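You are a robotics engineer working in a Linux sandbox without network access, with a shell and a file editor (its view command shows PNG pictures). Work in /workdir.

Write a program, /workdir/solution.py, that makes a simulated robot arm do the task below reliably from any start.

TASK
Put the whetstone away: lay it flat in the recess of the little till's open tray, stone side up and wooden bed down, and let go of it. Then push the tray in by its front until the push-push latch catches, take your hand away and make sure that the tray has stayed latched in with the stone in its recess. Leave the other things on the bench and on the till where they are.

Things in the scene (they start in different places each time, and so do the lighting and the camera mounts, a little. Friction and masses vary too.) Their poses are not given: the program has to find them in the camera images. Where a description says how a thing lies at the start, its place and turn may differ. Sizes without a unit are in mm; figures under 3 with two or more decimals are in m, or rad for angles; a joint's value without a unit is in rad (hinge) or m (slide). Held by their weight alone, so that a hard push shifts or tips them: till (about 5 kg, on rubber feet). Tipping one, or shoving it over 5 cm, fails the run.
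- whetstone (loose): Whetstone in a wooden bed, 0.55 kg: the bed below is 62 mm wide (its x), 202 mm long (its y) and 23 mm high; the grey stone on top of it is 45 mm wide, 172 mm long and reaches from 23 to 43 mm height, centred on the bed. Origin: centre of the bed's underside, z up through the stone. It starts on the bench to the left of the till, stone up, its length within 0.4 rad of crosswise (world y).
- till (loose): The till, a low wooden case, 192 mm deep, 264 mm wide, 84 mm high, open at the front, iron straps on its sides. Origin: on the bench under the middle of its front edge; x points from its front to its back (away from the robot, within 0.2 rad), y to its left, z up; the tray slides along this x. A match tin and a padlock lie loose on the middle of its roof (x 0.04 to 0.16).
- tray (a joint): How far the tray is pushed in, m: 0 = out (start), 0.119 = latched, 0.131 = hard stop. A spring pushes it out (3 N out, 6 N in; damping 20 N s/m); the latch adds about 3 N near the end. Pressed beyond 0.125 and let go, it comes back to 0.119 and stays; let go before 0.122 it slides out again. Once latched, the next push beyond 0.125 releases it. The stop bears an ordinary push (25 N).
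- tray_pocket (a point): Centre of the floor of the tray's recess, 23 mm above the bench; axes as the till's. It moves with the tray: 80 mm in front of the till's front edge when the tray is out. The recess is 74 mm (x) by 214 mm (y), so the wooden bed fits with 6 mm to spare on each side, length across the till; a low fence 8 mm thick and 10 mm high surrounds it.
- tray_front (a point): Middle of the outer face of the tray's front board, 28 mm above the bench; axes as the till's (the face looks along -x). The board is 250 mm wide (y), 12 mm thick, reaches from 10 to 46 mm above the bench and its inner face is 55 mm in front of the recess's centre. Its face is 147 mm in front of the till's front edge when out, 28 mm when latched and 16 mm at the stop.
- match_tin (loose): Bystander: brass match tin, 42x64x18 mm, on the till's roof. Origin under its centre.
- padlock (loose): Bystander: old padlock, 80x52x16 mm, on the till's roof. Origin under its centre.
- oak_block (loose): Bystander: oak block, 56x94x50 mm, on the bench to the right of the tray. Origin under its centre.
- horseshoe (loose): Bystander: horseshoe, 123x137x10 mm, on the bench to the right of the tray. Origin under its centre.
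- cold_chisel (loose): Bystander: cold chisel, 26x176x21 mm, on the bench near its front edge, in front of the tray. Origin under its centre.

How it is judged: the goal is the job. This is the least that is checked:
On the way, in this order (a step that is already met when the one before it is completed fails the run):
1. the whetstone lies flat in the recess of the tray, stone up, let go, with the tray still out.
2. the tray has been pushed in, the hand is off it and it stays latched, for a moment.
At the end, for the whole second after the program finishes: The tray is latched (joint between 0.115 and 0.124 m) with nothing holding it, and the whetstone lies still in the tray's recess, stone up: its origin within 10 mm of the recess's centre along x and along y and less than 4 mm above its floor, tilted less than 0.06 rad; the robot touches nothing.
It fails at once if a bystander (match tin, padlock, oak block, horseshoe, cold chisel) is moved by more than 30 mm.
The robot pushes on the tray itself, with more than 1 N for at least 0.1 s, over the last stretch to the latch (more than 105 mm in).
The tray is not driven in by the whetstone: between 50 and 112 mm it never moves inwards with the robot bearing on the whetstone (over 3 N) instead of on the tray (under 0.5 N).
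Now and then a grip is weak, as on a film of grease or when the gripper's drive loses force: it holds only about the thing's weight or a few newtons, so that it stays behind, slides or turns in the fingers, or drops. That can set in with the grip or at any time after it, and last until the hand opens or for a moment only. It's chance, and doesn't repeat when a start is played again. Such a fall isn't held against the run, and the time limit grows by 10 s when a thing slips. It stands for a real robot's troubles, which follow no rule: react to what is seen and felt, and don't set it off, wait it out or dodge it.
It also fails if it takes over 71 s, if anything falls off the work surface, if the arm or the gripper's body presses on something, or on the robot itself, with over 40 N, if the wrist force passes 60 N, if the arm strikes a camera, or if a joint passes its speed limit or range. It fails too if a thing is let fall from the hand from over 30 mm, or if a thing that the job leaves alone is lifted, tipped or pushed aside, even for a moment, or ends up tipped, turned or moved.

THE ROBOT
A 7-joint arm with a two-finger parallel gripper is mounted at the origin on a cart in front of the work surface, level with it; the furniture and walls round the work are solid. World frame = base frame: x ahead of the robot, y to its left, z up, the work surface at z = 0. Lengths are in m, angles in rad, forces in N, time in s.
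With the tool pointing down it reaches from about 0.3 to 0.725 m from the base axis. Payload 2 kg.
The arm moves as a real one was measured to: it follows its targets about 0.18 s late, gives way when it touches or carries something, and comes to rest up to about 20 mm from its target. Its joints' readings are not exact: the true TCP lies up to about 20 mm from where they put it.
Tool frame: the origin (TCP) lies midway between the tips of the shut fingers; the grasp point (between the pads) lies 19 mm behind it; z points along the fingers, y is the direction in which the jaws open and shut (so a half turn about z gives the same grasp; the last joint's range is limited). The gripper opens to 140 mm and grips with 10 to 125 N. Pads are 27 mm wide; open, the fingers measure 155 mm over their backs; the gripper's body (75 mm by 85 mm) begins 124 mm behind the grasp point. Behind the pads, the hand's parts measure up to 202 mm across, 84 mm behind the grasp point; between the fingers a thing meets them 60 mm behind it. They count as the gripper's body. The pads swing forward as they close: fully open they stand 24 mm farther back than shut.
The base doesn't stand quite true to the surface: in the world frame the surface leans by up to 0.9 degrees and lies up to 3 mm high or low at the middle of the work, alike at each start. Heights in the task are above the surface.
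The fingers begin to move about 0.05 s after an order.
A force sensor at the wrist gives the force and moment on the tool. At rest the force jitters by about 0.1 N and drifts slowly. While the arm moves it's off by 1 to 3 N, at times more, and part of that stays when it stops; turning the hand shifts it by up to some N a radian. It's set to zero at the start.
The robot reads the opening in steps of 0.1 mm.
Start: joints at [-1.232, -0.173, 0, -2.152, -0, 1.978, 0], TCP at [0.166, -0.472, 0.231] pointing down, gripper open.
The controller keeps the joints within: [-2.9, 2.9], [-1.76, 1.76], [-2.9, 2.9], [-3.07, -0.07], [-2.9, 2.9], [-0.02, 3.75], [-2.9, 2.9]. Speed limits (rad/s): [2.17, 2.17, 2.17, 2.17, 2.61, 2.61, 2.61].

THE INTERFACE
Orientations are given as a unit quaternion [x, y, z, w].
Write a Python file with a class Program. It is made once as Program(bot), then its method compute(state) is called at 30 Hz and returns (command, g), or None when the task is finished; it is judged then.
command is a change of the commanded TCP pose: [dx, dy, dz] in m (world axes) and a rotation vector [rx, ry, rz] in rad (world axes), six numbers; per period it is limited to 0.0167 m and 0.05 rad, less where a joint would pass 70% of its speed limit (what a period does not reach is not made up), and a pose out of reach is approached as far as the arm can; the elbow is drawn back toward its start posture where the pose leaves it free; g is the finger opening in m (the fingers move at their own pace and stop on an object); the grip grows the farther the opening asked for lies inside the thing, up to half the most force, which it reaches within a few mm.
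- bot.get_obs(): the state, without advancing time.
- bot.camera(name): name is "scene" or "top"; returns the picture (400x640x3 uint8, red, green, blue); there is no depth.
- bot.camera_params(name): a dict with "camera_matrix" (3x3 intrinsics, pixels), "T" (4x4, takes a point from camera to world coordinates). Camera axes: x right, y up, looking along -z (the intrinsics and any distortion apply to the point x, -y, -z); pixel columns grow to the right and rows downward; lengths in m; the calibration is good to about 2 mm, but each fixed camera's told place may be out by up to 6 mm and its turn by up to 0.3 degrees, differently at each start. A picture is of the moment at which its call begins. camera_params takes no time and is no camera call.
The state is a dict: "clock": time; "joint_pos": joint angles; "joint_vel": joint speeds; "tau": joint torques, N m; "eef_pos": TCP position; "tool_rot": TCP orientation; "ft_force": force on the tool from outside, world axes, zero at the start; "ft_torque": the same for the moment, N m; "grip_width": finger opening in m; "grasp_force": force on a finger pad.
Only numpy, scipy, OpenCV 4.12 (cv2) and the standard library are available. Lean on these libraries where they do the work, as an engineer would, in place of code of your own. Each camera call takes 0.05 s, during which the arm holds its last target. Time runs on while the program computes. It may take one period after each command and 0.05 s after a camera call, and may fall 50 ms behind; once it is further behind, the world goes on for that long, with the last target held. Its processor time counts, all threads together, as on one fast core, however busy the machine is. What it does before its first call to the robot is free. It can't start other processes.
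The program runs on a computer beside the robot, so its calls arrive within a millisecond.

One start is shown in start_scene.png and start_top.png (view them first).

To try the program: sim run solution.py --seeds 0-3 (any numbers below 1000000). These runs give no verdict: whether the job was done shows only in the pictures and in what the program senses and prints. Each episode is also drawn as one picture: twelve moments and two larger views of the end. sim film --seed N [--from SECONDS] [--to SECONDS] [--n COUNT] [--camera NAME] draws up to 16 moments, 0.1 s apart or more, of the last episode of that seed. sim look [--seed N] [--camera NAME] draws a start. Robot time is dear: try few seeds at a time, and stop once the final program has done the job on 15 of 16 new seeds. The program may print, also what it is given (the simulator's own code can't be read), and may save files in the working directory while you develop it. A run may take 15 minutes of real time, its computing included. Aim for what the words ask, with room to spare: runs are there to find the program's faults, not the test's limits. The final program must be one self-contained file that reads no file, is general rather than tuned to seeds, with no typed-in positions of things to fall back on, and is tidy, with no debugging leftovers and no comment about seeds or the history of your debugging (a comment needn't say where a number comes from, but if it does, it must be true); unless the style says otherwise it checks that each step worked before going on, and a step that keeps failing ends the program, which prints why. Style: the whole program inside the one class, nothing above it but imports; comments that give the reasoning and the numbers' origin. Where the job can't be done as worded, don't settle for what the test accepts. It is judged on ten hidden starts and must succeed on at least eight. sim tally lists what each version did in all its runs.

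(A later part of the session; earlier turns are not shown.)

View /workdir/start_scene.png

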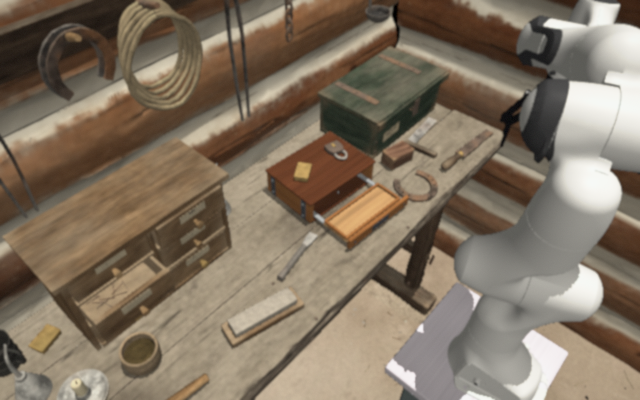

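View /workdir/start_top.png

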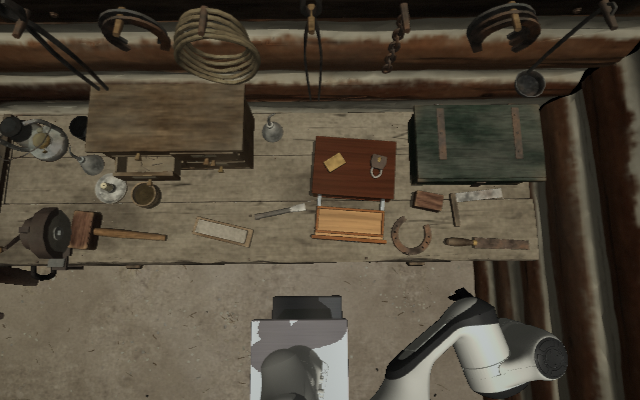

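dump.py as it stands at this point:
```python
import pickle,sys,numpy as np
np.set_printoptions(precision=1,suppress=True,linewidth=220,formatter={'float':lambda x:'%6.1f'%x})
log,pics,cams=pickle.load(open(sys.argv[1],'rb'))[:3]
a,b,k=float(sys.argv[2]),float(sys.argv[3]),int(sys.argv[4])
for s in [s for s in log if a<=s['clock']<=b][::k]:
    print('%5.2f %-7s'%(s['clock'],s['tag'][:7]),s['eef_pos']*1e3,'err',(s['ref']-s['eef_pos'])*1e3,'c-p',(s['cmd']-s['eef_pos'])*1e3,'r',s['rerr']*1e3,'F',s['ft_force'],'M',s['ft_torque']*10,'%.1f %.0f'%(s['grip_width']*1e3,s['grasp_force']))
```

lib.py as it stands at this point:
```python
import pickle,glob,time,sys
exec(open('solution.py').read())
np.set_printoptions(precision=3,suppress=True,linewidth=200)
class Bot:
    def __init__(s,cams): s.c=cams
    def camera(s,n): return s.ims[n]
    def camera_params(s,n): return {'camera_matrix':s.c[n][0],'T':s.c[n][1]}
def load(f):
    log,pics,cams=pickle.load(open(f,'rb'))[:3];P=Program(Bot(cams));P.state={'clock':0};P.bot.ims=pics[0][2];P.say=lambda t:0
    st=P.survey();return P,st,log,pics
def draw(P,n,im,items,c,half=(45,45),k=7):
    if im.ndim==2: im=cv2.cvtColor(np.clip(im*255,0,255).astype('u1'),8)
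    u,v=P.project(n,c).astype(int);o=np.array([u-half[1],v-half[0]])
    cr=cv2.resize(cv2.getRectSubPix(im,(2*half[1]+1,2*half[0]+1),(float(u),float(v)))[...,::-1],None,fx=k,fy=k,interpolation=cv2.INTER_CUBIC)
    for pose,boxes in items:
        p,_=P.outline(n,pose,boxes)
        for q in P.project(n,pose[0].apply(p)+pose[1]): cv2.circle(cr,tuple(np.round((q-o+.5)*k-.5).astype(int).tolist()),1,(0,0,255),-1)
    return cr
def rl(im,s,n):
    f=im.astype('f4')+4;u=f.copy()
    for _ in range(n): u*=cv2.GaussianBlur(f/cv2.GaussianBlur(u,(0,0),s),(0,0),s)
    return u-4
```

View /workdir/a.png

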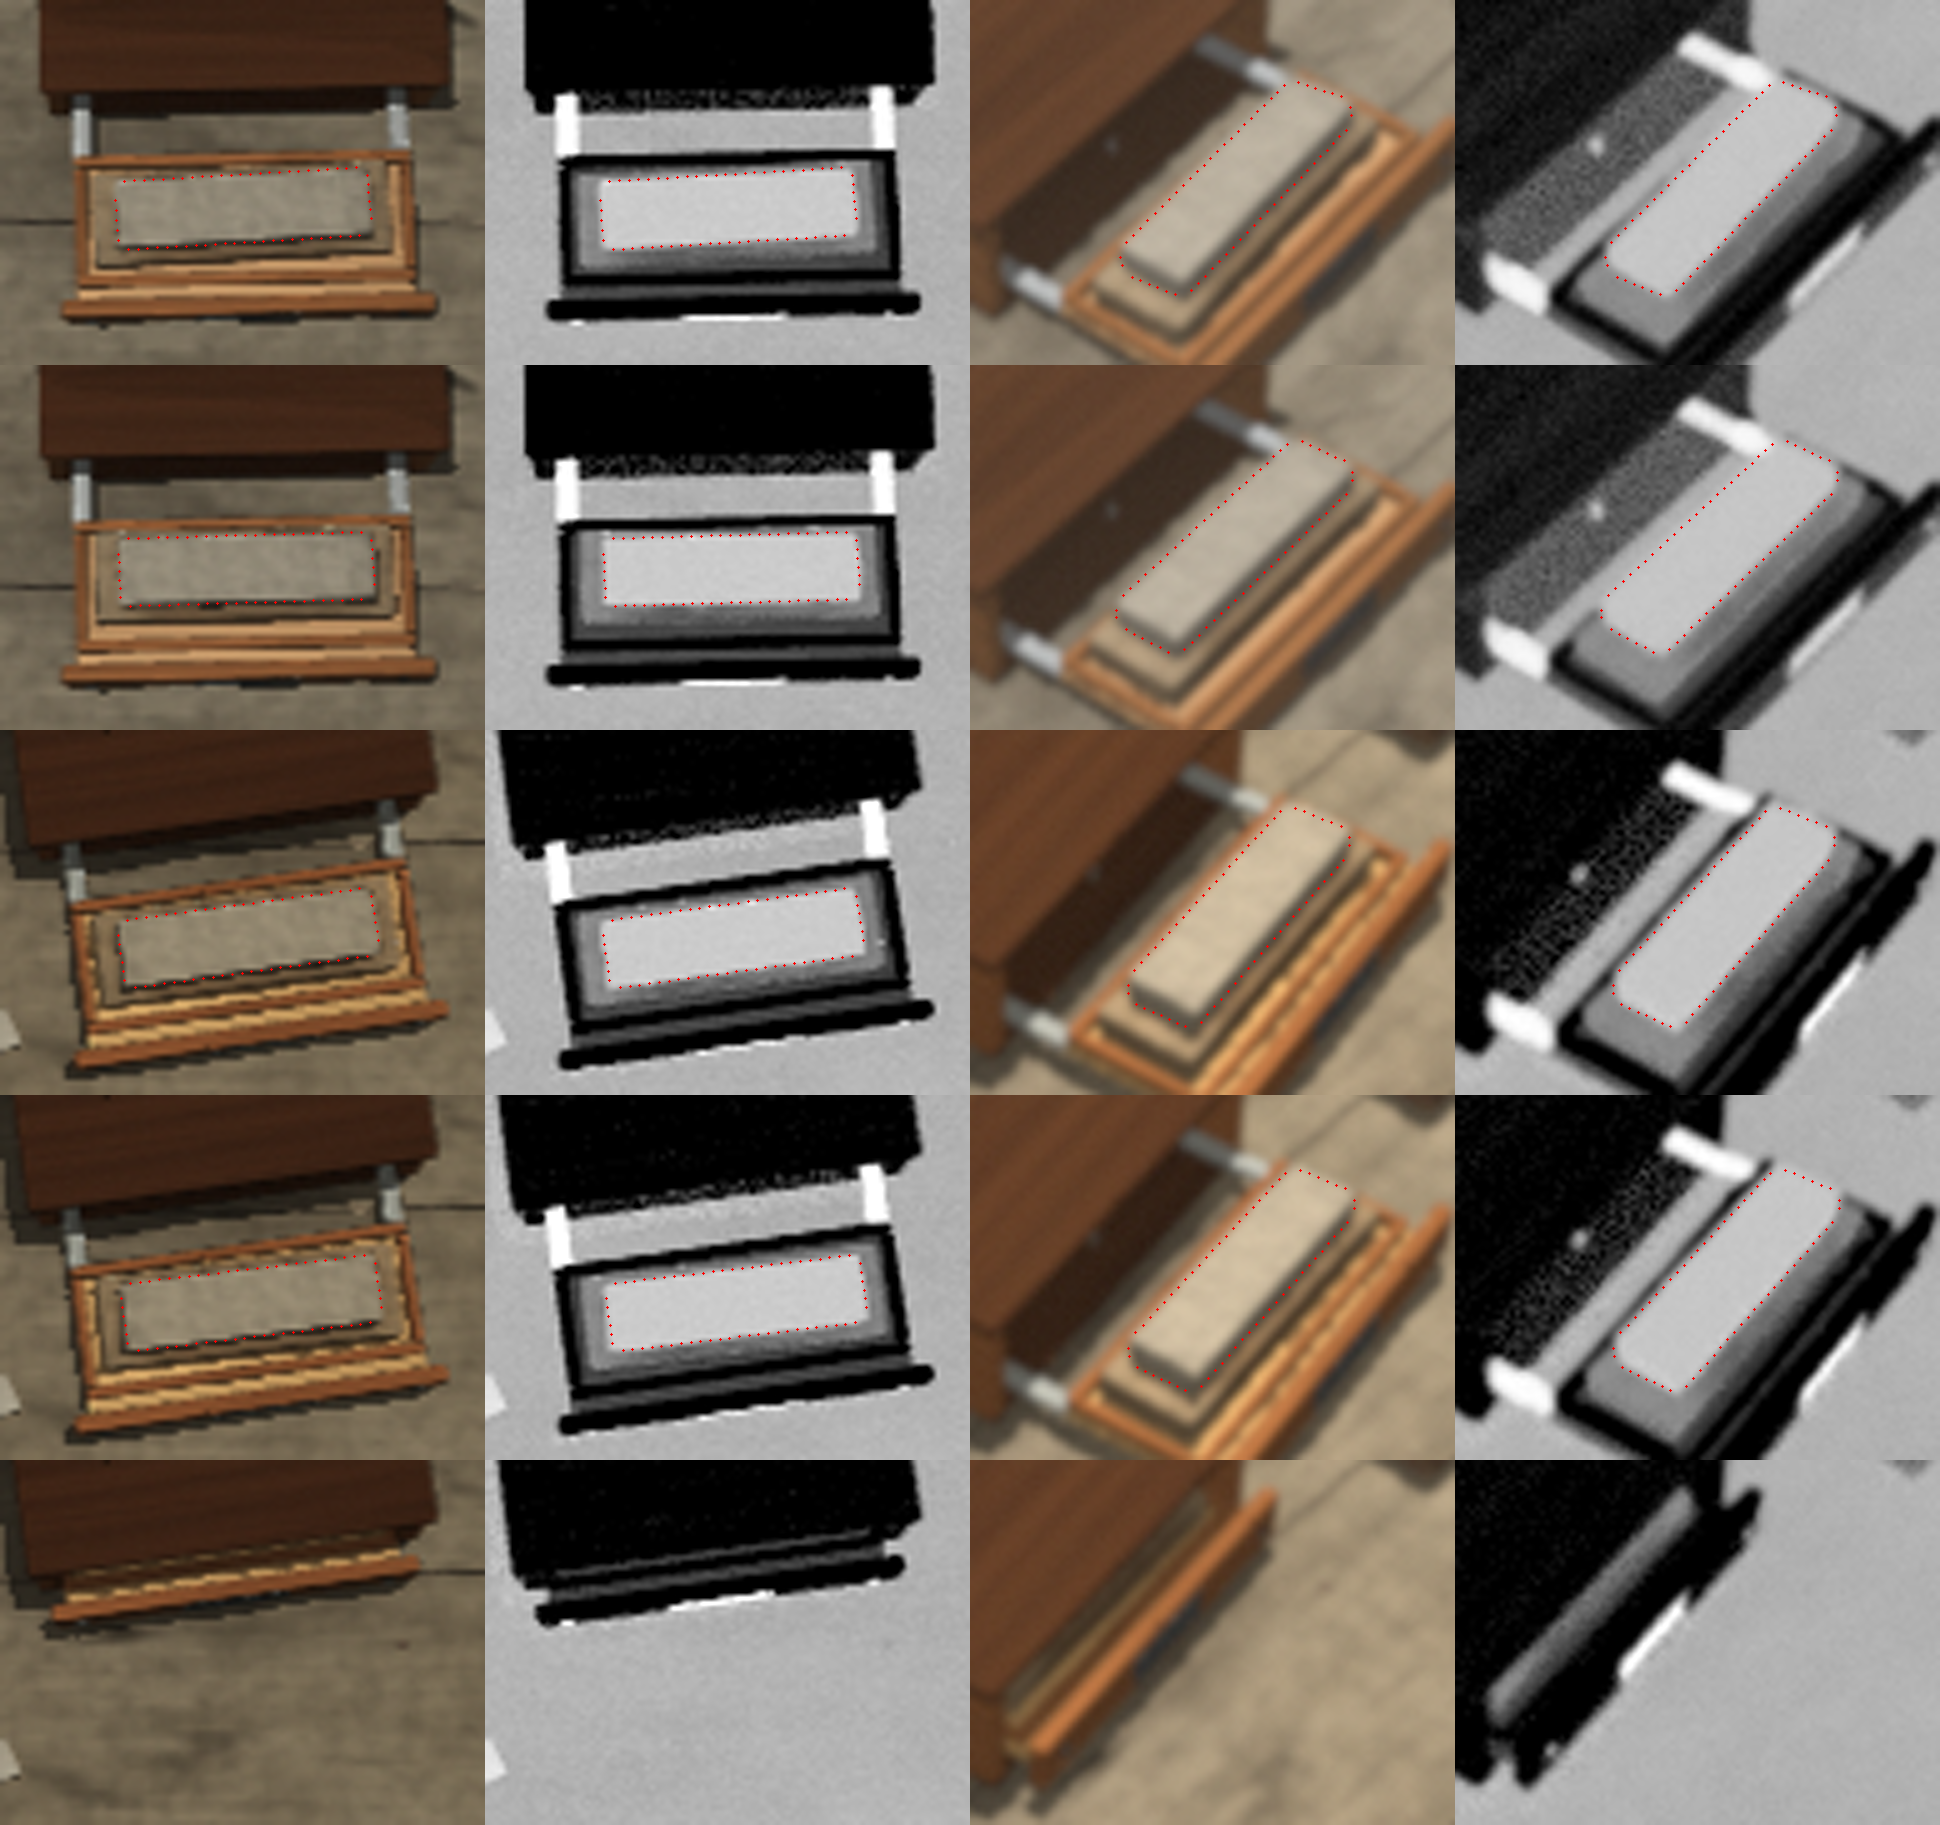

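```bash
cd /workdir; python3 dump.py logs/r_632_126.pkl 36 51 6 | cut -c1-180;  cat > v13.py <<'E'
from lib import *
T=[]
for f in sys.argv[1:]:
  P,st,log,pics=load(f)
  for tag,s,ims in pics[1:9]:
    if len(ims)>1: continue
    P.bot.ims=ims;g=P.greyness(P.picture('scene'))
    R=Rotation.from_quat(s['tool_rot']);a=R.apply([0,-1,0]);flat=Rotation.from_euler('z',np.arctan2(-a[1],-a[0]) if a[0]<0 else np.arctan2(a[1],a[0]))
    pl=s['eef_pos']-[0.005,0,.036];out=[]
    for keep in (None,lambda p:p[:,1]>-.08,lambda p:p[:,2]<.024):
        q,c=P.fit({'scene':g},(flat,pl),[P.STONE],[.03,.03,0,0,0,.2],keep=keep);out+=[*(q[1]-pl)[:2]*1e3,(q[0]*flat.inv()).as_rotvec()[2]]
    print(tag,np.array(out))
    T.append(np.vstack([draw(P,'scene',x,[(q,[P.STONE])],pl+[0,0,.03],(36,36),6) for x in (ims['scene'],g)]))
while len(T)%4:T.append(T[0]*0)
cv2.imwrite('a.png',np.vstack([np.hstack(T[i:i+4]) for i in (0,4)]))
E
python3 v13.py logs/r_632_126.pkl logs/r_553_115.pkl
```

View /workdir/a.png

```text
36.01 pic.fin [ 551.7 -125.6   57.8] err [   0.5   -0.2    0.8] c-p [   4.0    3.6    1.8] r [  -0.7   -2.7   -0.1] F [  -0.2    0.0    0.2] M [   0.0   -3.8    0.0] 93.1 0
36.21 pic.fin [ 551.9 -125.6   57.8] err [   0.3   -0.1    0.8] c-p [   3.9    3.7    1.8] r [  -0.5   -2.2   -0.1] F [  -0.1   -0.1    0.2] M [   0.1   -3.7   -0.0] 75.6 0
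36.41 pic.fin [ 551.9 -125.7   57.8] err [   0.3   -0.1    0.8] c-p [   3.9    3.7    1.8] r [  -0.5   -2.2   -0.1] F [  -0.2    0.1    0.1] M [   0.1   -3.7   -0.0] 57.8 0
36.61 pic.fin [ 553.6 -125.7   58.6] err [  -1.4   -0.1   -0.1] c-p [   2.2    3.8    1.0] r [  -0.3    2.8    0.6] F [  -1.7    0.6    1.8] M [   2.2    2.1   -0.5] 42.6 62
36.81 pic.fin [ 553.6 -125.7   58.7] err [  -1.4   -0.1   -0.1] c-p [   2.2    3.8    0.9] r [  -0.5    2.9    0.6] F [  -1.4    0.3    1.2] M [   1.5   -0.3   -0.2] 42.6 62
37.01 pic.mov [ 553.6 -125.7   58.7] err [   0.0   -0.0    6.4] c-p [   2.2    3.8    7.3] r [   0.0   -0.0   -0.0] F [  -1.3    0.4    1.4] M [   1.5   -0.2   -0.2] 42.6 62
37.21 pic.mov [ 553.7 -125.7   58.9] err [  -0.1    0.0   25.7] c-p [   2.0    3.8   28.6] r [   0.1    0.4   -0.1] F [   0.0   -0.1   -4.2] M [  -0.2   -6.1   -0.1] 42.6 61
37.41 pic.set [ 554.4 -126.2   64.5] err [  -0.8    0.5   26.5] c-p [   0.6    4.6   42.1] r [   1.0    4.1    0.4] F [  -0.3    0.1   -6.1] M [   0.5   -3.9   -0.6] 42.6 61
37.61 pic.set [ 556.3 -126.9   84.6] err [  -2.7    1.1    6.5] c-p [  -2.9    6.1   25.9] r [   2.9    9.6    0.1] F [   0.3   -0.2   -5.2] M [  -0.1   -6.1   -0.0] 42.6 61
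37.81 car.mov [ 556.2 -125.8   96.4] err [  -3.0   -0.6   -5.3] c-p [  -5.1    4.3    8.0] r [  -0.8  -23.5  -11.6] F [  -0.2    0.3   -3.5] M [   0.4   -5.5   -0.1] 42.6 61
38.01 car.mov [ 555.6 -125.5   93.0] err [  -3.9   -2.8   -1.8] c-p [  -6.8    1.6   10.5] r [ -15.1 -115.6  -35.5] F [   0.2    0.9   -3.8] M [   0.9   -4.3   -0.0] 42.6 61
38.21 car.set [ 556.4 -129.1   86.2] err [  -4.7    0.8    5.0] c-p [ -11.9    6.0   21.8] r [  -7.1  -47.5  -18.5] F [   0.8   -0.7   -5.1] M [  -0.6   -3.8    0.0] 42.6 61
38.41 car.set [ 547.3 -127.8   91.3] err [   4.4   -0.6   -0.1] c-p [   1.6    4.3   16.3] r [  -3.4  -15.0  -11.2] F [  -0.4   -0.5   -4.5] M [   0.4   -1.0   -0.0] 42.6 61
38.61 car.set [ 544.6 -126.7   96.7] err [   7.2   -1.6   -5.5] c-p [   9.3    1.9    6.5] r [  -1.7   -1.3   -9.9] F [  -0.7    0.4   -4.3] M [   0.9   -0.2    0.0] 42.6 61
38.81 car.set [ 545.7 -126.9   96.1] err [   6.1   -1.4   -4.9] c-p [  11.7    1.3    4.1] r [  -1.0    1.8   -9.8] F [   0.1    0.2   -4.7] M [   0.7   -1.0    0.0] 42.6 61
39.01 car.set [ 546.4 -127.1   92.9] err [   5.3   -1.2   -1.7] c-p [  14.0    0.8    6.6] r [  -1.0    1.8   -7.5] F [   0.2    0.2   -4.6] M [   0.5   -1.0    0.0] 42.6 61
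39.21 car.set [ 546.6 -127.1   89.7] err [   5.2   -1.2    1.5] c-p [  16.9    0.1   11.3] r [  -1.4    0.3   -3.2] F [  -0.3    0.4   -5.0] M [   0.6   -0.9   -0.0] 42.6 61
39.41 car.set [ 548.8 -127.6   90.4] err [   3.0   -0.7    0.8] c-p [  16.3    0.3   11.2] r [  -0.8    2.7   -1.1] F [   0.0    0.1   -4.6] M [   0.7   -0.9   -0.0] 42.6 61
39.66 sea.mov [ 552.5 -128.5   91.8] err [   7.4    1.9   -4.0] c-p [  19.6    3.1    5.6] r [   0.2    7.2   -0.1] F [  -0.0    0.4   -4.3] M [   0.7   -0.8    0.1] 42.6 61
39.86 sea.mov [ 557.1 -128.3   89.6] err [  13.7    3.9   -6.4] c-p [  25.8    5.9    2.9] r [   0.0    7.0    1.9] F [  -0.5    0.0   -4.5] M [   0.3    0.1    0.0] 42.6 61
40.06 sea.set [ 568.1 -125.3   84.1] err [   2.7    1.0   -0.9] c-p [  16.9    3.6    7.6] r [  -0.4    6.2    1.2] F [   0.1    0.5   -5.1] M [   0.8   -1.3    0.0] 42.6 61
40.26 sea.fee [ 574.5 -123.9   79.9] err [  -3.7   -0.4    0.4] c-p [   7.2    1.6    9.7] r [  -0.9    4.7    0.1] F [   0.3    0.3   -4.6] M [   0.8   -1.8   -0.1] 42.6 61
40.46 sea.fee [ 574.8 -124.0   78.8] err [  -4.0   -0.4   -2.9] c-p [   4.3    1.5    6.4] r [  -1.2    3.4    0.1] F [   0.4    0.6   -4.4] M [   0.8   -1.5    0.1] 42.6 61
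40.66 sea.fee [ 574.0 -123.8   76.7] err [  -3.1   -0.6   -5.3] c-p [   3.4    0.9    4.1] r [  -1.9    0.0    0.1] F [   0.4    0.0   -4.4] M [   0.8   -1.1    0.0] 42.6 61
40.86 sea.fee [ 572.4 -123.4   73.0] err [  -1.5   -0.9   -6.0] c-p [   4.3   -0.0    3.4] r [  -3.3   -6.2    0.1] F [  -0.2    0.1   -4.5] M [   0.4   -1.3    0.0] 42.6 61
41.06 sea.fee [ 570.5 -123.0   69.0] err [   0.3   -1.3   -6.4] c-p [   6.7   -1.3    3.0] r [  -4.2  -10.4    0.1] F [  -0.3   -0.1   -4.7] M [   0.5   -1.1    0.0] 42.6 61
41.26 sea.wai [ 570.6 -123.3   67.2] err [   0.3   -1.0   -6.7] c-p [   6.8   -1.5    2.6] r [  -3.4   -7.2    0.6] F [  -1.7    0.2    0.8] M [   4.6    6.0    1.6] 42.6 61
41.51 sea.mov [ 570.6 -123.4   67.1] err [  -0.0    0.0    1.8] c-p [   6.8   -1.8    4.5] r [   0.0    0.1    0.0] F [  -2.7    0.4    2.5] M [   5.1    9.3    1.9] 42.6 62
41.71 sea.mov [ 570.7 -123.4   67.2] err [  -0.1    0.0    6.9] c-p [   6.7   -1.8   10.0] r [   0.1    0.3    0.0] F [  -2.5    0.4    0.4] M [   5.1    8.7    1.8] 42.6 61
41.91 sea.set [ 570.8 -123.4   67.6] err [  -0.2    0.1    6.6] c-p [   6.3   -1.7   14.4] r [   0.2    0.9    0.0] F [  -0.8    0.6   -1.9] M [   5.1    2.7    1.1] 42.6 61
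42.11 sea.set [ 571.3 -123.5   68.6] err [  -0.7    0.2    5.5] c-p [   5.4   -1.5   16.7] r [   0.6    2.7    0.0] F [  -0.1    0.2   -4.2] M [   1.5   -0.5    0.2] 42.6 61
42.31 sea.set [ 571.7 -123.6   69.5] err [  -1.1    0.2    4.6] c-p [   4.3   -1.2   18.4] r [   0.9    4.1    0.0] F [   0.3   -0.1   -4.9] M [   0.5   -1.2   -0.0] 42.6 61
42.51 sea.set [ 572.4 -123.8   71.1] err [  -1.8    0.4    3.0] c-p [   2.5   -0.8   18.4] r [   1.5    6.8    0.0] F [   0.1   -0.2   -4.8] M [   0.5   -1.2   -0.0] 42.6 61
42.71 sea.set [ 573.2 -123.9   72.9] err [  -2.6    0.6    1.2] c-p [  -0.0   -0.3   17.1] r [   2.2    9.8    0.0] F [   0.3   -0.0   -4.5] M [   0.6   -1.0    0.0] 42.6 61
42.91 sea.mov [ 573.3 -124.0   73.3] err [  -9.7   -0.7    0.4] c-p [  -8.8   -1.2   16.6] r [   0.6    7.0    7.3] F [   0.2    0.4   -4.9] M [   0.8   -0.9   -0.0] 42.6 61
43.11 sea.mov [ 571.4 -124.8   73.4] err [ -14.7   -1.2   -0.2] c-p [ -17.6   -1.3   16.2] r [  -0.8    2.2   16.4] F [   0.8    0.3   -4.6] M [   0.5   -2.1    0.0] 42.6 61
43.31 sea.set [ 561.4 -125.1   73.3] err [  -4.7   -0.9   -0.1] c-p [ -10.5   -1.7   16.3] r [  -1.4   -5.1   20.2] F [   0.1   -1.0   -4.3] M [   0.5   -0.9    0.0] 42.6 61
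43.51 sea.set [ 554.1 -124.1   74.7] err [   2.7   -1.9   -1.5] c-p [  -0.3   -4.1   13.8] r [  -2.0   -8.4   14.9] F [  -0.2    0.4   -4.7] M [   0.8   -0.7   -0.0] 42.6 61
43.71 sea.set [ 552.7 -124.2   75.4] err [   4.1   -1.8   -2.2] c-p [   3.9   -5.0   11.6] r [  -2.1   -8.3    6.8] F [   0.1    0.1   -4.8] M [   0.8   -1.1    0.0] 42.6 61
43.91 sea.set [ 553.5 -125.1   75.5] err [   3.3   -1.0   -2.3] c-p [   5.2   -4.7   10.1] r [  -1.5   -5.6    3.5] F [   0.2   -0.1   -4.7] M [   0.5   -1.3   -0.0] 42.6 61
44.11 sea.set [ 554.6 -125.4   75.5] err [   2.2   -0.6   -2.2] c-p [   5.1   -4.6    8.9] r [  -0.6   -1.5    1.9] F [   0.2   -0.3   -4.7] M [   0.5   -1.2    0.0] 42.6 61
44.31 sea.set [ 554.8 -125.5   75.2] err [   2.0   -0.5   -2.0] c-p [   6.1   -4.8    8.0] r [  -0.3   -0.5    1.0] F [   0.1    0.1   -4.7] M [   0.6   -1.0   -0.0] 42.6 61
44.51 sea.set [ 555.0 -125.5   75.2] err [   1.7   -0.5   -2.0] c-p [   6.8   -5.1    6.8] r [  -0.1    0.4    0.5] F [   0.1    0.1   -5.0] M [   0.6   -1.0   -0.0] 42.6 61
44.76 sea.mov [ 555.3 -125.6   74.6] err [   1.2   -0.7   -1.4] c-p [   7.1   -5.5    6.6] r [  -0.0    0.9   -0.5] F [  -0.2   -0.0   -4.9] M [   0.6   -0.9   -0.0] 42.6 61
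44.96 sea.mov [ 555.3 -125.7   73.5] err [   0.6   -1.4   -0.2] c-p [   7.3   -6.5    7.7] r [  -0.1    0.2   -2.4] F [   0.3    0.1   -5.1] M [   0.8   -1.1    0.0] 42.6 61
45.16 sea.set [ 555.0 -126.7   73.2] err [   0.8   -0.5    0.1] c-p [   7.9   -5.8    8.2] r [  -0.1    0.0   -0.7] F [   0.0   -0.3   -4.9] M [   0.5   -1.0   -0.0] 42.6 61
45.36 sea.fee [ 555.1 -127.1   73.1] err [   0.8   -0.0   -2.9] c-p [   8.4   -5.3    5.3] r [   0.0    0.3    0.0] F [   0.0   -0.1   -4.7] M [   0.5   -0.9   -0.0] 42.6 61
45.56 sea.fee [ 555.6 -127.3   71.5] err [   0.3    0.1   -4.2] c-p [   7.9   -5.1    4.0] r [   0.2    0.9    0.0] F [  -0.2   -0.5   -4.7] M [   0.6   -1.0   -0.0] 42.6 61
45.76 sea.fee [ 555.8 -127.3   68.1] err [  -0.0    0.2   -3.8] c-p [   7.6   -4.9    4.3] r [  -0.0    0.0    0.0] F [  -0.2    0.4   -4.6] M [   0.8   -1.0    0.0] 42.6 61
45.96 sea.fee [ 556.1 -127.6   65.7] err [  -0.3    0.4   -4.4] c-p [   7.1   -4.4    3.8] r [  -0.1   -0.3   -0.3] F [  -0.4    0.3   -2.8] M [   2.8    0.7    0.6] 42.6 61
46.16 sea.fee [ 556.2 -127.6   65.6] err [  -0.4    0.5   -7.3] c-p [   6.8   -4.1    0.8] r [   0.0    0.0   -1.2] F [  -0.9    0.2   -2.0] M [   2.4    1.9    0.8] 42.6 61
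46.36 sea.mov [ 556.2 -127.7   65.1] err [   0.0    0.1    4.4] c-p [   6.8   -3.8    5.1] r [   0.1    0.6   -0.0] F [  -1.5   -0.1   -0.4] M [   2.9    3.2    1.1] 42.6 61
46.56 sea.set [ 556.2 -127.7   65.1] err [   0.0    0.1    7.3] c-p [   6.8   -3.8    9.9] r [   0.1    0.6   -0.2] F [  -1.3   -0.2   -0.3] M [   2.9    3.1    1.1] 42.6 61
46.76 sea.set [ 556.3 -127.8   65.3] err [  -0.1    0.1    7.0] c-p [   6.6   -3.7   14.9] r [   0.2    1.0   -0.5] F [  -1.5    0.6   -1.5] M [   4.4    3.1    1.2] 42.6 61
46.96 sea.set [ 556.7 -127.9   66.3] err [  -0.5    0.2    6.1] c-p [   5.8   -3.4   17.5] r [   0.6    2.6   -0.5] F [  -0.4    0.5   -3.7] M [   2.4    0.3    0.5] 42.6 61
47.16 sea.set [ 557.2 -128.0   67.1] err [  -1.0    0.3    5.3] c-p [   4.6   -3.1   19.8] r [   0.9    4.1   -0.5] F [   0.1    0.2   -4.6] M [   0.8   -0.8   -0.1] 42.6 61
47.36 sea.set [ 558.6 -128.3   68.8] err [  -2.4    0.6    3.5] c-p [   1.6   -2.4   20.0] r [   1.7    7.4   -0.5] F [   0.2    0.3   -4.6] M [   0.8   -0.8   -0.0] 42.6 61
47.56 sea.set [ 559.6 -128.5   70.8] err [  -3.4    0.9    1.6] c-p [  -1.6   -1.6   18.6] r [   2.5   10.9   -0.5] F [   0.1    0.0   -5.0] M [   0.8   -0.6    0.0] 42.6 61
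47.76 sea.set [ 559.2 -128.4   71.4] err [  -3.0    0.8    0.9] c-p [  -3.1   -1.2   18.4] r [   2.3   10.2   -0.5] F [   0.1    0.2   -4.8] M [   0.7   -0.8   -0.0] 42.6 61
47.96 sea.mov [ 557.1 -127.9   71.3] err [  -1.0    0.4    1.3] c-p [  -1.3   -1.4   19.3] r [   0.9    4.2   -0.8] F [   0.5    0.4   -4.7] M [   0.8   -0.8    0.1] 42.6 61
48.16 sea.mov [ 556.6 -127.8   72.1] err [  -0.8    0.7    1.2] c-p [  -1.2   -1.1   19.5] r [   0.5    2.4   -1.7] F [   0.2   -0.1   -4.9] M [   0.6   -1.0    0.0] 42.6 61
48.36 sea.mov [ 556.4 -127.8   73.1] err [  -0.5    0.6    0.2] c-p [  -1.3   -0.7   18.4] r [   0.4    1.7   -1.7] F [   0.1   -0.0   -4.5] M [   0.6   -1.0    0.0] 42.6 61
48.61 sea.mov [ 556.0 -127.7   73.4] err [   0.2    1.0   -0.1] c-p [  -0.6   -0.0   18.0] r [   0.2    0.9   -3.3] F [   0.2   -0.1   -4.7] M [   0.6   -1.0   -0.0] 42.6 61
48.81 sea.fee [ 555.9 -127.7   73.4] err [   0.4    1.1   -0.6] c-p [  -0.2    0.6   17.4] r [   0.1    0.6   -3.6] F [   0.1    0.1   -4.7] M [   0.6   -1.1    0.0] 42.6 61
49.01 sea.fee [ 555.9 -127.6   73.4] err [   0.4    1.1   -3.6] c-p [   0.1    1.3   14.5] r [   0.1    0.5   -3.5] F [   0.2    0.2   -4.7] M [   0.7   -1.0    0.0] 42.6 61
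49.21 sea.fee [ 555.9 -127.6   73.4] err [   0.4    1.1   -6.6] c-p [   0.4    2.0   11.5] r [   0.1    0.5   -3.6] F [   0.2    0.1   -4.6] M [   0.6   -1.0    0.0] 42.6 61
49.41 sea.fee [ 555.9 -127.6   73.4] err [   0.4    1.1   -9.6] c-p [   0.6    2.6    8.5] r [   0.1    0.5   -3.6] F [   0.2    0.1   -4.6] M [   0.7   -1.1    0.0] 42.6 61
49.61 sea.fee [ 555.6 -127.6   72.8] err [   0.7    1.0  -12.0] c-p [   1.2    3.2    6.0] r [  -0.1   -0.5   -3.6] F [   0.4    0.5   -4.2] M [   0.6   -1.2    0.0] 42.6 61
49.81 sea.fee [ 554.6 -127.0   70.3] err [   1.7    0.4  -12.6] c-p [   3.4    2.8    5.5] r [  -1.1   -4.7   -4.2] F [   0.3   -0.2   -4.6] M [   0.6   -1.3    0.0] 42.6 61
50.01 sea.fee [ 553.3 -126.3   67.4] err [   2.9   -0.3  -12.6] c-p [   6.6    1.8    5.4] r [  -2.3   -9.8   -4.9] F [   0.4    0.2   -4.5] M [   0.6   -1.4    0.1] 42.6 61
50.21 sea.fee [ 552.3 -126.0   65.0] err [   4.0   -0.6  -13.2] c-p [  10.3    1.1    4.9] r [  -3.2  -13.9   -4.9] F [  -0.0    0.3   -4.6] M [   0.6   -1.3   -0.0] 42.6 61
50.41 sea.fee [ 553.6 -126.3   63.2] err [   2.7   -0.2  -14.4] c-p [  10.5    1.3    3.6] r [  -2.5  -11.1   -4.8] F [  -0.3    0.1   -2.7] M [   2.5    1.7    0.6] 42.6 61
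50.61 set.wai [ 555.0 -126.6   63.0] err [   0.0    0.0    0.0] c-p [   9.6    1.6    1.3] r [   0.0    0.0    0.0] F [  -1.1    0.3   -1.2] M [   3.0    4.1    0.8] 42.6 61
50.81 set.wai [ 555.1 -126.6   62.7] err [  -0.1    0.0    0.3] c-p [   9.4    1.6    1.6] r [   0.2    0.8    0.4] F [  -1.8   -0.6    0.6] M [   1.0    7.6    1.3] 42.6 61
14.8 [ 0.722 -2.246 -0.016  0.848 -1.975 -0.014  0.417 -2.022 -0.017]
16.9 [ 7.168  2.79  -0.012  7.02   2.69  -0.012  5.08   1.366 -0.029]
18.9 [ 6.682  2.564 -0.021  6.697  2.36  -0.022  4.81   1.384 -0.018]
22.1 [ 5.954  2.617 -0.022  6.243  1.647 -0.026  5.188  1.972 -0.03 ]
39.5 [ 3.961 -2.824 -0.024  4.108 -3.519 -0.024  1.758 -4.423 -0.006]
41.4 [ 3.413 -3.603 -0.036  3.285 -4.241 -0.037  1.206 -3.651 -0.017]
44.6 [ 3.669 -2.4   -0.002  3.952 -2.6   -0.001  2.248 -2.416 -0.012]
14.9 [-6.637 -4.609  0.028 -6.845 -4.283  0.024 -7.105 -4.256  0.023]
16.9 [-3.441  2.723  0.003 -3.586  3.665  0.016 -4.383  3.913  0.026]
18.7 [-2.082  2.103  0.011 -2.485  3.902  0.019 -4.413  2.834  0.03 ]
22.2 [-4.373  4.082  0.022 -4.426  0.984  0.015 -4.733  3.632  0.023]
37.9 [-2.165 -3.084  0.016 -2.471 -2.66   0.01  -2.518 -1.514  0.015]
39.9 [-0.962 -2.369  0.005 -1.046 -2.164  0.001 -3.251 -0.736  0.006]
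43.4 [-2.186 -3.282  0.014 -2.321 -2.648  0.013 -2.87  -1.778  0.017]
```

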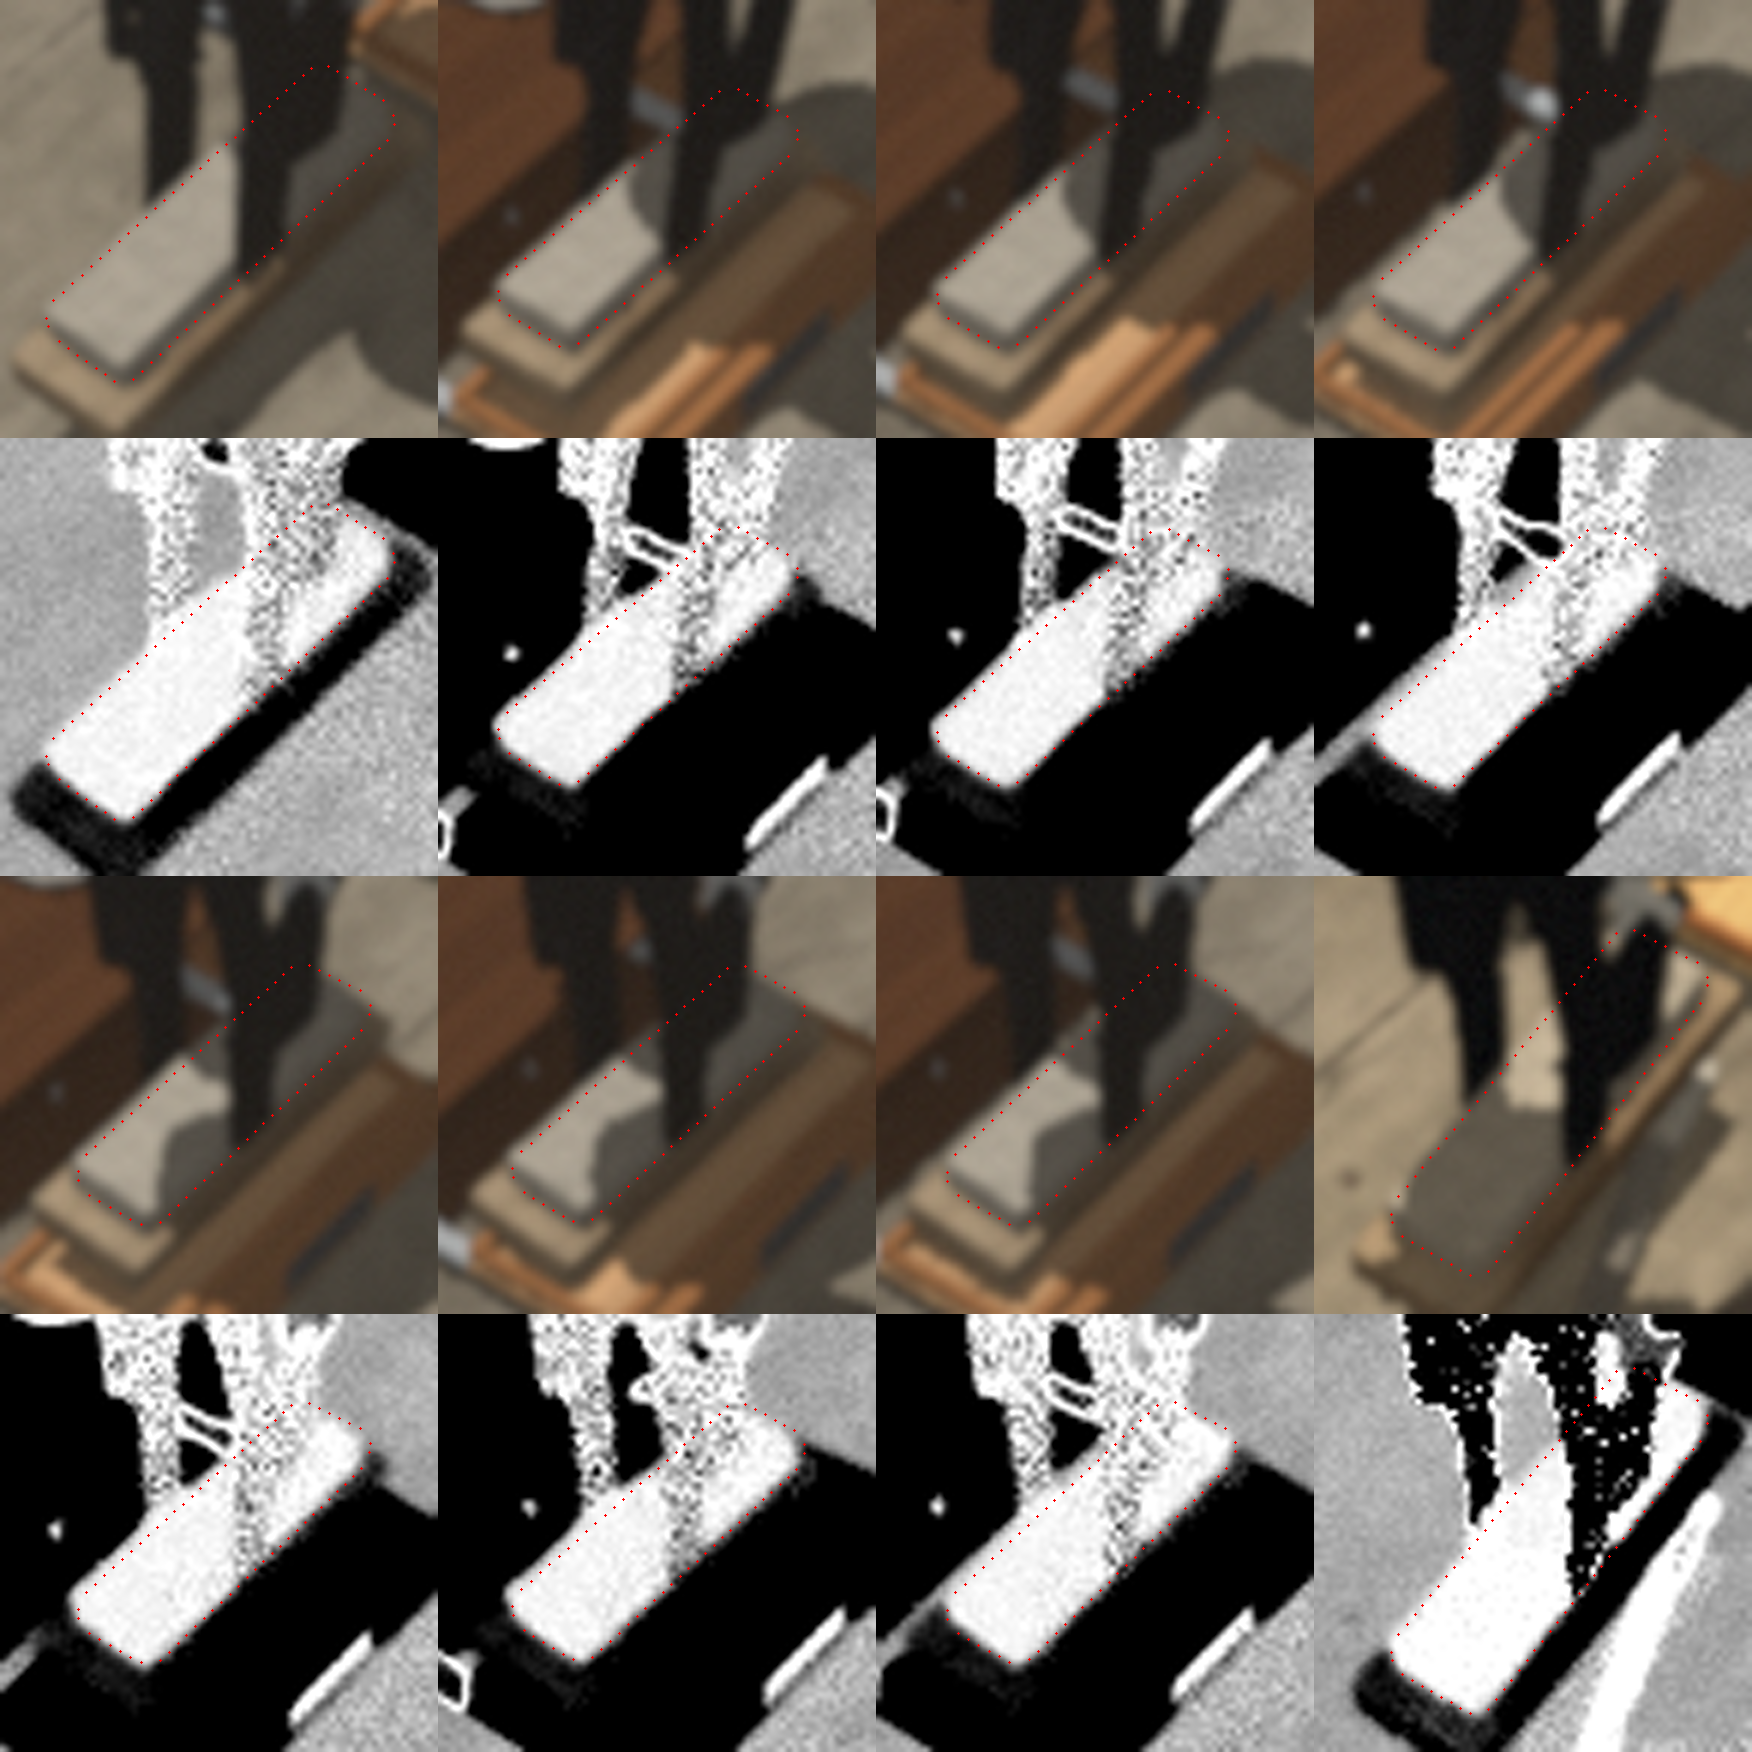

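```bash
cd /workdir; cat > v14.py <<'E'
from lib import *
def g2(P,n,im,s=3):
    f=im.astype('f4')+4;k=np.exp(-(P.bench_tint[n]+.075))
    d=(f[...,2]*k-f[...,0])/cv2.GaussianBlur(f[...,0],(0,0),s)
    return np.clip(1+d/.25,0,1).astype('f4')
T=[]
for f in sys.argv[1:]:
  P,st,log,pics=load(f)
  for tag,s,ims in pics[1:]:
    P.bot.ims=ims
    if len(ims)>1:
        if float(tag)>60: continue
        turn,place=P.search_stone(P.picture('top'))
        for nm,G in (('old',{n:P.greyness(P.picture(n)) for n in ims}),('new',{n:g2(P,n,ims[n]) for n in ims}),('mix',{'top':P.greyness(P.picture('top')),'scene':g2(P,'scene',ims['scene'])})):
            p0,_=P.fit(G,(turn,place+[0,0,.018]),[P.STONE],[.02,.02,.026,0,0,.12])
            p,c=P.fit(G,p0,[P.STONE],[.01,.005,.005,.1,.3,.03])
            p2,c=P.fit(G,p0,[P.STONE],[.01,.005,.005,.1,0,.03],keep=lambda p:p[:,2]<.024)
            print('   ',tag,nm,*[x for q in(p0,p,p2) for x in(((P.in_till(q[1])-P.POCKET)*1e3).round(1),(P.till[0].inv()*q[0]).as_euler('xyz'))])
        continue
    R=Rotation.from_quat(s['tool_rot']);a=R.apply([0,-1,0]);flat=Rotation.from_euler('z',np.arctan2(-a[1],-a[0]) if a[0]<0 else np.arctan2(a[1],a[0]))
    pl=s['eef_pos']-[0.005,0,.036];out=[]
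    G=[P.greyness(P.picture('scene')),g2(P,'scene',ims['scene'],6),g2(P,'scene',ims['scene'])]
    for g in G:
        q,c=P.fit({'scene':g},(flat,pl),[P.STONE],[.03,.03,0,0,0,.2],keep=lambda p:p[:,2]<.024);out+=[*((q[1]-pl)[:2]*1e3).round(1),(q[0]*flat.inv()).as_rotvec()[2],round(c,2)]
    print(tag,np.array(out))
    T.append(draw(P,'scene',g,[(q,[P.STONE])],pl+[0,0,.03],(36,36),5))
cv2.imwrite('a.png',np.vstack([np.hstack(T[i:i+5]) for i in (0,5,10)]))
E
python3 v14.py logs/r_632_126.pkl logs/r_553_115.pkl
```

View /workdir/a.png

```text
14.8 [ 0.4   -2.    -0.017  0.69  -0.2   -1.2    0.001  0.59  -0.2   -1.3   -0.001  0.6  ]
16.9 [ 5.1    1.4   -0.029  0.66   4.6    1.8   -0.013  0.57   4.6    2.2   -0.018  0.58 ]
18.9 [ 4.8    1.4   -0.018  0.67   4.4    1.8   -0.005  0.55   4.5    1.9   -0.009  0.57 ]
22.1 [ 5.2    2.    -0.03   0.69   4.9    3.4   -0.007  0.58   5.     3.3   -0.008  0.59 ]
    28.7 old [1.2 2.6 0.9] [0.    0.    0.041] [-3.5  3.1  1.1] [0.024 0.145 0.047] [-0.5  4.1  5.2] [0.012 0.    0.036]
    28.7 new [ 1.   2.6 -0.3] [0.    0.    0.037] [-3.5  2.8  0.1] [0.019 0.138 0.042] [-0.8  3.9  3.7] [0.014 0.    0.036]
    28.7 mix [ 1.5  2.4 -1. ] [0.    0.    0.034] [-1.8  2.5 -0.9] [0.016 0.103 0.04 ] [0.3 4.2 1.6] [ 0.028 -0.     0.042]
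39.5 [ 1.8   -4.4   -0.006  0.66   1.8   -1.4    0.002  0.48   1.8   -1.6    0.003  0.51 ]
41.4 [ 1.2   -3.7   -0.017  0.65   1.2   -2.6   -0.004  0.48   1.5   -2.7   -0.003  0.51 ]
44.6 [ 2.2   -2.4   -0.012  0.65   2.    -1.     0.004  0.47   2.2   -1.3    0.005  0.5  ]
48.4 [ 1.9   -2.8   -0.01   0.65   2.    -2.4   -0.004  0.47   2.1   -2.4   -0.005  0.5  ]
    54.5 old [3.9 0.6 2.6] [0.    0.    0.006] [2.  1.4 2.7] [0.019 0.057 0.01 ] [ 3.  -1.5  4.3] [-0.022 -0.    -0.001]
    54.5 new [4.  0.1 1. ] [0.    0.    0.002] [0.4 0.9 1.1] [0.024 0.11  0.009] [2.3 0.3 3.2] [-0.007 -0.    -0.004]
    54.5 mix [ 4.1 -0.1  0.8] [0.    0.    0.001] [2.2 0.8 0.6] [0.02  0.059 0.007] [ 3.4 -1.6  1.7] [-0.011 -0.     0.001]
63.7 [ 3.    -3.4   -0.006  0.65   2.8   -1.9    0.007  0.49   2.8   -1.8    0.009  0.51 ]
65.7 [ 2.5   -1.6   -0.003  0.66   2.3   -1.4    0.002  0.49   2.4   -1.6   -0.002  0.53 ]
69.1 [ 2.7   -4.1    0.001  0.66   2.7    0.2    0.004  0.49   2.7    0.4    0.003  0.51 ]
14.9 [-7.1   -4.3    0.023  0.7   -7.2   -3.9    0.025  0.68  -7.2   -4.     0.023  0.69 ]
16.9 [-4.4    3.9    0.026  0.72  -4.2    3.2    0.025  0.64  -4.2    3.     0.027  0.67 ]
18.7 [-4.4    2.8    0.03   0.71  -4.4    2.6    0.027  0.64  -4.5    2.9    0.03   0.68 ]
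22.2 [-4.7    3.6    0.023  0.71  -4.9    2.7    0.022  0.65  -4.8    3.     0.025  0.68 ]
    28.4 old [1.4 0.4 0.6] [ 0.     0.    -0.011] [-1.9  1.6  0.9] [0.03  0.102 0.002] [0.8 0.6 1.9] [ 0.008 -0.    -0.005]
    28.4 new [ 1.   1.  -0.1] [ 0.     0.    -0.009] [-3.3  1.9  0.8] [ 0.019  0.133 -0.002] [-0.6  1.7  2.9] [-0.001 -0.    -0.011]
    28.4 mix [ 1.8  0.2 -1.5] [ 0.     0.    -0.011] [-1.   1.4 -0.6] [ 0.02   0.081 -0.003] [ 1.2 -1.  -2.1] [ 0.003 -0.    -0.009]
37.9 [-2.5   -1.5    0.015  0.7   -2.5   -2.7    0.014  0.64  -2.5   -2.4    0.014  0.67 ]
39.9 [-3.3   -0.7    0.006  0.67  -3.4   -2.1    0.002  0.6   -3.5   -1.4    0.009  0.65 ]
43.4 [-2.9   -1.8    0.017  0.7   -3.2   -1.8    0.02   0.64  -3.1   -1.3    0.018  0.67 ]
    48.6 old [ 0.9 -1.9  0.6] [ 0.     0.    -0.021] [-2.3 -1.2  0.5] [ 0.009  0.104 -0.017] [ 0.2 -0.8  2.5] [ 0.008 -0.    -0.02 ]
    48.6 new [ 0.4 -1.2  0.6] [ 0.     0.    -0.019] [-3.8 -1.   1.4] [-0.007  0.135 -0.021] [-0.9  2.3  2.3] [ 0.03  -0.    -0.014]
    48.6 mix [ 1.  -1.5 -0.2] [ 0.     0.    -0.022] [-1.2 -1.2 -0.5] [ 0.004  0.07  -0.018] [ 0.6 -2.2 -1.8] [ 0.012 -0.    -0.018]
```

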